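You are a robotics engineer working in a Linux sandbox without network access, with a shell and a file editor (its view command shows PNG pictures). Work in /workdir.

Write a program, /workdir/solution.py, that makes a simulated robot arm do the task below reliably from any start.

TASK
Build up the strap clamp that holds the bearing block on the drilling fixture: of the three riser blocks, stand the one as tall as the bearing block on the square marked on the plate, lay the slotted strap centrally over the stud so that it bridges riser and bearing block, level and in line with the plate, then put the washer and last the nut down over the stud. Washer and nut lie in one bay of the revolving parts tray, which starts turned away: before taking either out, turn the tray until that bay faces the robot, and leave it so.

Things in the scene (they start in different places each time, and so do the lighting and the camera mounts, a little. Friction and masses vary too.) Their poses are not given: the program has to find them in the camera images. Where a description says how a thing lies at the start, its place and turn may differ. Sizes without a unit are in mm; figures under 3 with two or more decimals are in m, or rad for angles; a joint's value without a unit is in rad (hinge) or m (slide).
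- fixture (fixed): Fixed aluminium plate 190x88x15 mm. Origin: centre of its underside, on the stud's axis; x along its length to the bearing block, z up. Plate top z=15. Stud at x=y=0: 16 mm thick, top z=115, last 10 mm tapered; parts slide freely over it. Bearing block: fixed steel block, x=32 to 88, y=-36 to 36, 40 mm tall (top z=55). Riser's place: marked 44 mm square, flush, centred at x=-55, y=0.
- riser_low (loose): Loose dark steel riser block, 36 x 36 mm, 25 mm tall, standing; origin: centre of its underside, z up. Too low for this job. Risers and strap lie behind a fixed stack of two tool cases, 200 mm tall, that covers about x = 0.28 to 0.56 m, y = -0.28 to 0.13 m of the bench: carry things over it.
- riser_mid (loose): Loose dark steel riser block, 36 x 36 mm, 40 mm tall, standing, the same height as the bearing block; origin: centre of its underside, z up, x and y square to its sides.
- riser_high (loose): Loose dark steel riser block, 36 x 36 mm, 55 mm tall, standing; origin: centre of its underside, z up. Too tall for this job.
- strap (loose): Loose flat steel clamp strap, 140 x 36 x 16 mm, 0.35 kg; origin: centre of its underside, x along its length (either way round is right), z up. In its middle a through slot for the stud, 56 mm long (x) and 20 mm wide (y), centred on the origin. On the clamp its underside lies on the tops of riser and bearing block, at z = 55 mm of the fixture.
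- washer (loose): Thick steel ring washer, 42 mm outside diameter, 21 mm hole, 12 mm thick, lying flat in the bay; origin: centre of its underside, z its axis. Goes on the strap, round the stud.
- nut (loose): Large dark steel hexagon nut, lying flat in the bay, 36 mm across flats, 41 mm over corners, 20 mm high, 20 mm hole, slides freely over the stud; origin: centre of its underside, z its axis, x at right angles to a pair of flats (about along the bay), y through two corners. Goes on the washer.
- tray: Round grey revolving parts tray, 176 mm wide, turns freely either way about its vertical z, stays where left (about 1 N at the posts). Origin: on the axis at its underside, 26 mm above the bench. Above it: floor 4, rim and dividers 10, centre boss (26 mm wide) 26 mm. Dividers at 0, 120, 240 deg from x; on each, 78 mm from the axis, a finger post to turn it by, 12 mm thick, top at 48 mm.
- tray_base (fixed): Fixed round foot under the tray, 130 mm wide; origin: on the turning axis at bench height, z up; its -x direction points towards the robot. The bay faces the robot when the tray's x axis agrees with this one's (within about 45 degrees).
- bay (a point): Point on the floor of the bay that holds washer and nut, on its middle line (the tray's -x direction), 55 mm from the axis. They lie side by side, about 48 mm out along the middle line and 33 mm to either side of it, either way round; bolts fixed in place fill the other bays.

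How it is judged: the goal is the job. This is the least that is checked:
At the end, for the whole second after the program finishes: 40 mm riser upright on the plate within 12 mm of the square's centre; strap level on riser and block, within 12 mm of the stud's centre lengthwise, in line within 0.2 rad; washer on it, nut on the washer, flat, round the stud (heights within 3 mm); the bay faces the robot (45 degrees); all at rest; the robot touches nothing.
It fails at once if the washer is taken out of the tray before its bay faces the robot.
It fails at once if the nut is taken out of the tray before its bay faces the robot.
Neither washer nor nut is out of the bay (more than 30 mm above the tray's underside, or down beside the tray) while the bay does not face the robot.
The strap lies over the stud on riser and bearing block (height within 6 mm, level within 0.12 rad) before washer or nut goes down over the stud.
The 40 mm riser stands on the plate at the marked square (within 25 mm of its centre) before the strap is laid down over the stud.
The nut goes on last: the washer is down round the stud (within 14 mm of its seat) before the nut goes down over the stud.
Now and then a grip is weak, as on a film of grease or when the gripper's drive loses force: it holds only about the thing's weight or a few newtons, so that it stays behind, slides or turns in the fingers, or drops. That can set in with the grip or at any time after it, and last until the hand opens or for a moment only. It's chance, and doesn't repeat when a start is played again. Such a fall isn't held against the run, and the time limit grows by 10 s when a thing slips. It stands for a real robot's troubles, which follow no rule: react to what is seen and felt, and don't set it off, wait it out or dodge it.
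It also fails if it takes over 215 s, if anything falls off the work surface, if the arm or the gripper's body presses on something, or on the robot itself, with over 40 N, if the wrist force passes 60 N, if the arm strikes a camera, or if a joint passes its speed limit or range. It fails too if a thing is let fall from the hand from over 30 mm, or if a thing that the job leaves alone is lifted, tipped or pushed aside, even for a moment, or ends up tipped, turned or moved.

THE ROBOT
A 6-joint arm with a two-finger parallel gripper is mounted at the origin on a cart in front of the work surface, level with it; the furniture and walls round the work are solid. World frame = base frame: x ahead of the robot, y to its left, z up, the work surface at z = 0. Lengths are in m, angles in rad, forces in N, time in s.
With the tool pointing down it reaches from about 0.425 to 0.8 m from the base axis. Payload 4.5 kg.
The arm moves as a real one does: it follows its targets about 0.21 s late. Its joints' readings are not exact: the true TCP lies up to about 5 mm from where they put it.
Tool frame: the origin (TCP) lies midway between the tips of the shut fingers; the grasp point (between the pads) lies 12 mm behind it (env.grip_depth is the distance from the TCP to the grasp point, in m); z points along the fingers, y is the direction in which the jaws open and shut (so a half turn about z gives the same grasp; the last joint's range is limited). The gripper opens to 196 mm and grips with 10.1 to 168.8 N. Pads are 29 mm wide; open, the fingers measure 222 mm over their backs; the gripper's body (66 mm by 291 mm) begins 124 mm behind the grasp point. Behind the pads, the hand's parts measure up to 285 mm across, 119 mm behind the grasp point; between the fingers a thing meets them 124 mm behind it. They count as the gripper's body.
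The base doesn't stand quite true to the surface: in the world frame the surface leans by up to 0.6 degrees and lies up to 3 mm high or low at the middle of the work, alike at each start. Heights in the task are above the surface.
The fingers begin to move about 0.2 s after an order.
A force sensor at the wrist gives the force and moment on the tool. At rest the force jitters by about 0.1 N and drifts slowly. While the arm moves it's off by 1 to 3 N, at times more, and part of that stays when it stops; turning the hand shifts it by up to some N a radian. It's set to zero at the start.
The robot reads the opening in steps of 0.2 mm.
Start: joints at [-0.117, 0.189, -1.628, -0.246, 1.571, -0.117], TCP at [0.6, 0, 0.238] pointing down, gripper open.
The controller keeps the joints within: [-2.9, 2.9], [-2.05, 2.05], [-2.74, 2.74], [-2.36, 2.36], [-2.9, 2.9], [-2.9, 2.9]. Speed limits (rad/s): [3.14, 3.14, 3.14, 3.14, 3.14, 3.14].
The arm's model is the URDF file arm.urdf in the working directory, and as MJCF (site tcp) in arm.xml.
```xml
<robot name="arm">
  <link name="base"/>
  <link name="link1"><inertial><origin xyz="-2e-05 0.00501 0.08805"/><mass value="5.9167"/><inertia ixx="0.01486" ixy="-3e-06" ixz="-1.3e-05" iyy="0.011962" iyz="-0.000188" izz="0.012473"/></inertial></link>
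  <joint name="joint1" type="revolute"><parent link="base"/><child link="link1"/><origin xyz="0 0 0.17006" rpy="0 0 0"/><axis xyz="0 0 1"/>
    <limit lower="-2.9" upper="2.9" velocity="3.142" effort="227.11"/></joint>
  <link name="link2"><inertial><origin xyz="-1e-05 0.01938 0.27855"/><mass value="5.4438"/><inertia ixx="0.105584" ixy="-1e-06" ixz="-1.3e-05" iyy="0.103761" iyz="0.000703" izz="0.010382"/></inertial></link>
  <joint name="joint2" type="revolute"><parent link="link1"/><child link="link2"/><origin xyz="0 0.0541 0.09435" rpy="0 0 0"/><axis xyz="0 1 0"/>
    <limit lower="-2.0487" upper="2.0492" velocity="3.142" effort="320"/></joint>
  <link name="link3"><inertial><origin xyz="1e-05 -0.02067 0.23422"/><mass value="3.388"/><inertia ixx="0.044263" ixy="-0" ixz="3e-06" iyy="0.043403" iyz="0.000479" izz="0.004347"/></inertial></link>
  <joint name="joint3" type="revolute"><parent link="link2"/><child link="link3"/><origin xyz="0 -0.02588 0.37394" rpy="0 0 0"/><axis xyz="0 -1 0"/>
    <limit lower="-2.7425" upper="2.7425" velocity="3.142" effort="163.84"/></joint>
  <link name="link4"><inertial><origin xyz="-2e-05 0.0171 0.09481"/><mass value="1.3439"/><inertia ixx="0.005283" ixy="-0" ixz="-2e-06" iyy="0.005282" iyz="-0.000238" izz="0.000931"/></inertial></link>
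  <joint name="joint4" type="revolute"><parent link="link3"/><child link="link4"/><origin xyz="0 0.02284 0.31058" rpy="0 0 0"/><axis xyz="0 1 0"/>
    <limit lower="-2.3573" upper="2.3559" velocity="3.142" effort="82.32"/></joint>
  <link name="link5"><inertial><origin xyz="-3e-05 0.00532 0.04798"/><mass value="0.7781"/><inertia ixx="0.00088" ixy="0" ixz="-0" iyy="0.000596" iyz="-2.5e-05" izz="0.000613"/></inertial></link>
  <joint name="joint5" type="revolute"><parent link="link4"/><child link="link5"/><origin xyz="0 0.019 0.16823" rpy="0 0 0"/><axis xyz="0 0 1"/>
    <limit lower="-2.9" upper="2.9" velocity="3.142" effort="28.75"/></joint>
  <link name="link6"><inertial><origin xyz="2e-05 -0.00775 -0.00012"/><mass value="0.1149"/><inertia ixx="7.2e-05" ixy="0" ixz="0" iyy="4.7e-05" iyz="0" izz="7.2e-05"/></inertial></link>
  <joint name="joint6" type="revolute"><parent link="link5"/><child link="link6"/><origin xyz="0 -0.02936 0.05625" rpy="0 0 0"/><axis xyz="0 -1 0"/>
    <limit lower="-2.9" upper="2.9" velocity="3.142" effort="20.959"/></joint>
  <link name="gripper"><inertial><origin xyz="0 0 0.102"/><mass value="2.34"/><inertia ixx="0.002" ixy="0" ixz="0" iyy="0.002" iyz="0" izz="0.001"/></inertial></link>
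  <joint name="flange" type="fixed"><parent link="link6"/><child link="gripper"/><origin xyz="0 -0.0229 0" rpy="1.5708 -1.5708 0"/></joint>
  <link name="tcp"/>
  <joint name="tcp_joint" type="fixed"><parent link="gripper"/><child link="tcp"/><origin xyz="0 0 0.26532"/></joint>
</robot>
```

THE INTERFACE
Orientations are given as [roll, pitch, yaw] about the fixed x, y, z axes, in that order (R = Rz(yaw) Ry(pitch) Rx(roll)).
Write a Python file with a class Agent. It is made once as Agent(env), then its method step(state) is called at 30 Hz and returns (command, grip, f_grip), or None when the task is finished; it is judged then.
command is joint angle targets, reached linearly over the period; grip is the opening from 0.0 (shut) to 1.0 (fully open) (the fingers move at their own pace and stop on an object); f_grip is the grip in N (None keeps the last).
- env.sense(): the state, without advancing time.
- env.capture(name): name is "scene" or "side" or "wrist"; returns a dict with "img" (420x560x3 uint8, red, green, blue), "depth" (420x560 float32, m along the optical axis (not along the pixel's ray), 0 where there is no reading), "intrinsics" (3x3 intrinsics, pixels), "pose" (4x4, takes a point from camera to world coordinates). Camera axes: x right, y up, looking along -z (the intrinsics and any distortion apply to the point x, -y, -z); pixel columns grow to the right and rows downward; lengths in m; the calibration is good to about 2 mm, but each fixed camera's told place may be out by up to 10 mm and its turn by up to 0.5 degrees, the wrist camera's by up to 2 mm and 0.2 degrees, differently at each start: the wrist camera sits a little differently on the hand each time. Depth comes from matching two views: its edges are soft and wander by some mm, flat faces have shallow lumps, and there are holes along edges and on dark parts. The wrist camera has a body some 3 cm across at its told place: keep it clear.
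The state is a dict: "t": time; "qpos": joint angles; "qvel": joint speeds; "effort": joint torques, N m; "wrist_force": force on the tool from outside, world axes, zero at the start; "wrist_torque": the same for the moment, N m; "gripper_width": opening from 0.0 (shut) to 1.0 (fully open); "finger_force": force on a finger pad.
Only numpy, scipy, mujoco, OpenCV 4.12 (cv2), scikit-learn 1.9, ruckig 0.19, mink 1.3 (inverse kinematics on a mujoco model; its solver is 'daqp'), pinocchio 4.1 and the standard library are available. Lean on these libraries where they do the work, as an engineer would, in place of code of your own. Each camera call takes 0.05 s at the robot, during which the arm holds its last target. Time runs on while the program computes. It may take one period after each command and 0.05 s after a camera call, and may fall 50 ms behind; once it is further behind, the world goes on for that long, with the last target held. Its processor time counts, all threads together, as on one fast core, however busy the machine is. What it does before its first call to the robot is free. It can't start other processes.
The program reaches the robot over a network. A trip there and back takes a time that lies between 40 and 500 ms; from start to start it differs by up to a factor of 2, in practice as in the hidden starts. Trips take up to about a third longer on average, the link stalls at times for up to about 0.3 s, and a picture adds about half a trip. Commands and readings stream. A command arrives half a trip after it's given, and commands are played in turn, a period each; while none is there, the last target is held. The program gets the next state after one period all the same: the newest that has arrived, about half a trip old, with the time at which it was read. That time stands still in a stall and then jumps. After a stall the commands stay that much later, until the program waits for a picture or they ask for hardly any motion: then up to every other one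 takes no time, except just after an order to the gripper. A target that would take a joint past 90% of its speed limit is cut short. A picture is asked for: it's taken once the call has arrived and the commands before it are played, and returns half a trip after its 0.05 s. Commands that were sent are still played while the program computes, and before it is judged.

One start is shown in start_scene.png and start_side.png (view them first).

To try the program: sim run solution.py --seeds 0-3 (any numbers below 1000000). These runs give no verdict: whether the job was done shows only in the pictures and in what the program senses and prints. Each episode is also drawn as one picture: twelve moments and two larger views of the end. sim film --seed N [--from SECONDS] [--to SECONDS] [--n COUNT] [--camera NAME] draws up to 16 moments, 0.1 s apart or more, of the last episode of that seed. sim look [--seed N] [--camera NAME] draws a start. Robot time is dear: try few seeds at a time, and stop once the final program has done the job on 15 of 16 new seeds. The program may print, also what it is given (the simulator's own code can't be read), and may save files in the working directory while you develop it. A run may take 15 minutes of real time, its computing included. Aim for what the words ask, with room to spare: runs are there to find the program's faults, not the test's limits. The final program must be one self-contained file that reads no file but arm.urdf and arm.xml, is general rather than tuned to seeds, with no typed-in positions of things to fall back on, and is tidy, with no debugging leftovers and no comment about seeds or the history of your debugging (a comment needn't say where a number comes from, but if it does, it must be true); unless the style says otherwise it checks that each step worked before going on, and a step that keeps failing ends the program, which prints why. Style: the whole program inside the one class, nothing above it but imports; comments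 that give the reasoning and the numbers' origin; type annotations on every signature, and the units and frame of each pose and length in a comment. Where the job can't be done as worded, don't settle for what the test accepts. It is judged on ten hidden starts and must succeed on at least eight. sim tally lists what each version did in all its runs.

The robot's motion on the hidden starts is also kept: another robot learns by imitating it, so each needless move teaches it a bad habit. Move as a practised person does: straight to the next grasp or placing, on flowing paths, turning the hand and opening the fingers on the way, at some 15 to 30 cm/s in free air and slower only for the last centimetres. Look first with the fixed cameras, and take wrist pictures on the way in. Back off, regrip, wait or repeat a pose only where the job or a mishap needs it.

View /workdir/start_scene.png

View /workdir/start_side.png

```bash
cd /workdir; ls -la; cat arm.xml; sim --help; nproc; python -V
```

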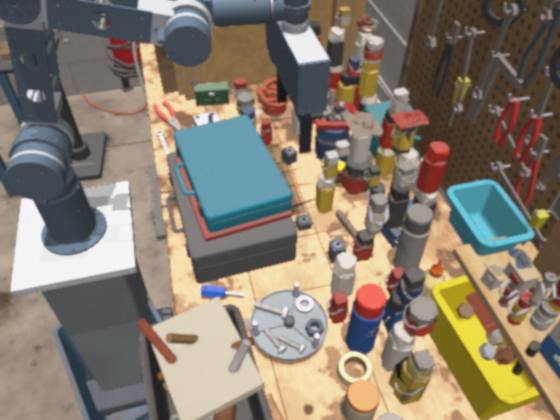

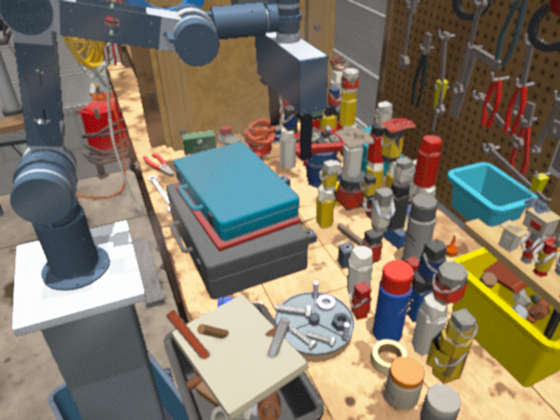

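```text
total 772
drwxr-xr-x  3 agent agent   4096 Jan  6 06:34 .
drwxr-xr-x 23 root  root    4096 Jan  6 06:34 ..
-rw-r--r--  1 agent agent   3059 Jan  1  1970 arm.urdf
-rw-r--r--  1 agent agent   2099 Jan  1  1970 arm.xml
drwxr-xr-x  2 agent agent   4096 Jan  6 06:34 pics
-rw-r--r--  1 agent agent 352482 Jan  1  1970 start_scene.png
-rw-r--r--  1 agent agent 410971 Jan  1  1970 start_side.png
<mujoco model="arm">
  <compiler angle="radian" eulerseq="XYZ"/>
  <worldbody>
    <body name="link1" pos="0 0 0.17006" euler="0 0 0">
      <joint name="joint1" axis="0 0 1" range="-2.9 2.9" armature="1.38"/>
      <inertial pos="-2e-05 0.00501 0.08805" mass="5.9167" fullinertia="0.01486 0.011962 0.012473 -3e-06 -1.3e-05 -0.000188"/>
      <body name="link2" pos="0 0.0541 0.09435" euler="0 0 0">
        <joint name="joint2" axis="0 1 0" range="-2.0487 2.0492" armature="2.33"/>
        <inertial pos="-1e-05 0.01938 0.27855" mass="5.4438" fullinertia="0.105584 0.103761 0.010382 -1e-06 -1.3e-05 0.000703"/>
        <body name="link3" pos="0 -0.02588 0.37394" euler="0 0 0">
          <joint name="joint3" axis="0 -1 0" range="-2.7425 2.7425" armature="0.855"/>
          <inertial pos="1e-05 -0.02067 0.23422" mass="3.388" fullinertia="0.044263 0.043403 0.004347 -0 3e-06 0.000479"/>
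          <body name="link4" pos="0 0.02284 0.31058" euler="0 0 0">
            <joint name="joint4" axis="0 1 0" range="-2.3573 2.3559" armature="0.515"/>
            <inertial pos="-2e-05 0.0171 0.09481" mass="1.3439" fullinertia="0.005283 0.005282 0.000931 -0 -2e-06 -0.000238"/>
            <body name="link5" pos="0 0.019 0.16823" euler="0 0 0">
              <joint name="joint5" axis="0 0 1" range="-2.9 2.9" armature="0.165"/>
              <inertial pos="-3e-05 0.00532 0.04798" mass="0.7781" fullinertia="0.00088 0.000596 0.000613 0 -0 -2.5e-05"/>
              <body name="link6" pos="0 -0.02936 0.05625" euler="0 0 0">
                <joint name="joint6" axis="0 -1 0" range="-2.9 2.9" armature="0.117"/>
                <inertial pos="2e-05 -0.00775 -0.00012" mass="0.1149" fullinertia="7.2e-05 4.7e-05 7.2e-05 0 0 0"/>
                <body name="gripper" pos="0 -0.0229 0" euler="1.5708 -1.5708 0">
                  <inertial pos="0 0 0.102" mass="2.34" diaginertia="0.002 0.002 0.001"/>
                  <site name="tcp" pos="0 0 0.26532"/>
                </body>
              </body>
            </body>
          </body>
        </body>
      </body>
    </body>
  </worldbody>
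</mujoco>usage: sim [-h] {run,look,film,tally} ...

positional arguments:
  {run,look,film,tally}

options:
  -h, --help            show this help message and exit
4
Python 3.13.15
```

```bash
cd /workdir; for c in run look film tally; do sim $c --help; done; cat arm.urdf | head -5; ls pics; sim tally
```

```text
usage: sim run [-h] [--seeds SEEDS] [--film] program

positional arguments:
  program

options:
  -h, --help     show this help message and exit
  --seeds SEEDS
  --film
usage: sim look [-h] [--seed SEED] [--camera CAMERA]

options:
  -h, --help       show this help message and exit
  --seed SEED
  --camera CAMERA
usage: sim film [-h] [--seed SEED] [--from START] [--to STOP] [--n N]
                [--camera CAMERA]

options:
  -h, --help       show this help message and exit
  --seed SEED
  --from START
  --to STOP
  --n N
  --camera CAMERA
usage: sim tally [-h] [program]

positional arguments:
  program

options:
  -h, --help  show this help message and exit
<robot name="arm">
  <link name="base"/>
  <link name="link1"><inertial><origin xyz="-2e-05 0.00501 0.08805"/><mass value="5.9167"/><inertia ixx="0.01486" ixy="-3e-06" ixz="-1.3e-05" iyy="0.011962" iyz="-0.000188" izz="0.012473"/></inertial></link>
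  <joint name="joint1" type="revolute"><parent link="base"/><child link="link1"/><origin xyz="0 0 0.17006" rpy="0 0 0"/><axis xyz="0 0 1"/>
    <limit lower="-2.9" upper="2.9" velocity="3.142" effort="227.11"/></joint>
no runs yet
```

```bash
cd /workdir; for s in 1 2 3; do sim look --seed $s; done; sim look --seed 1 --camera wrist; ls pics
```

```text
picture: /workdir/pics/look_1.png
picture: /workdir/pics/look_2.png
picture: /workdir/pics/look_3.png
picture: /workdir/pics/look_4.png
look_1.png
look_2.png
look_3.png
look_4.png
```

View /workdir/pics/look_1.png

View /workdir/pics/look_2.png

View /workdir/pics/look_4.png

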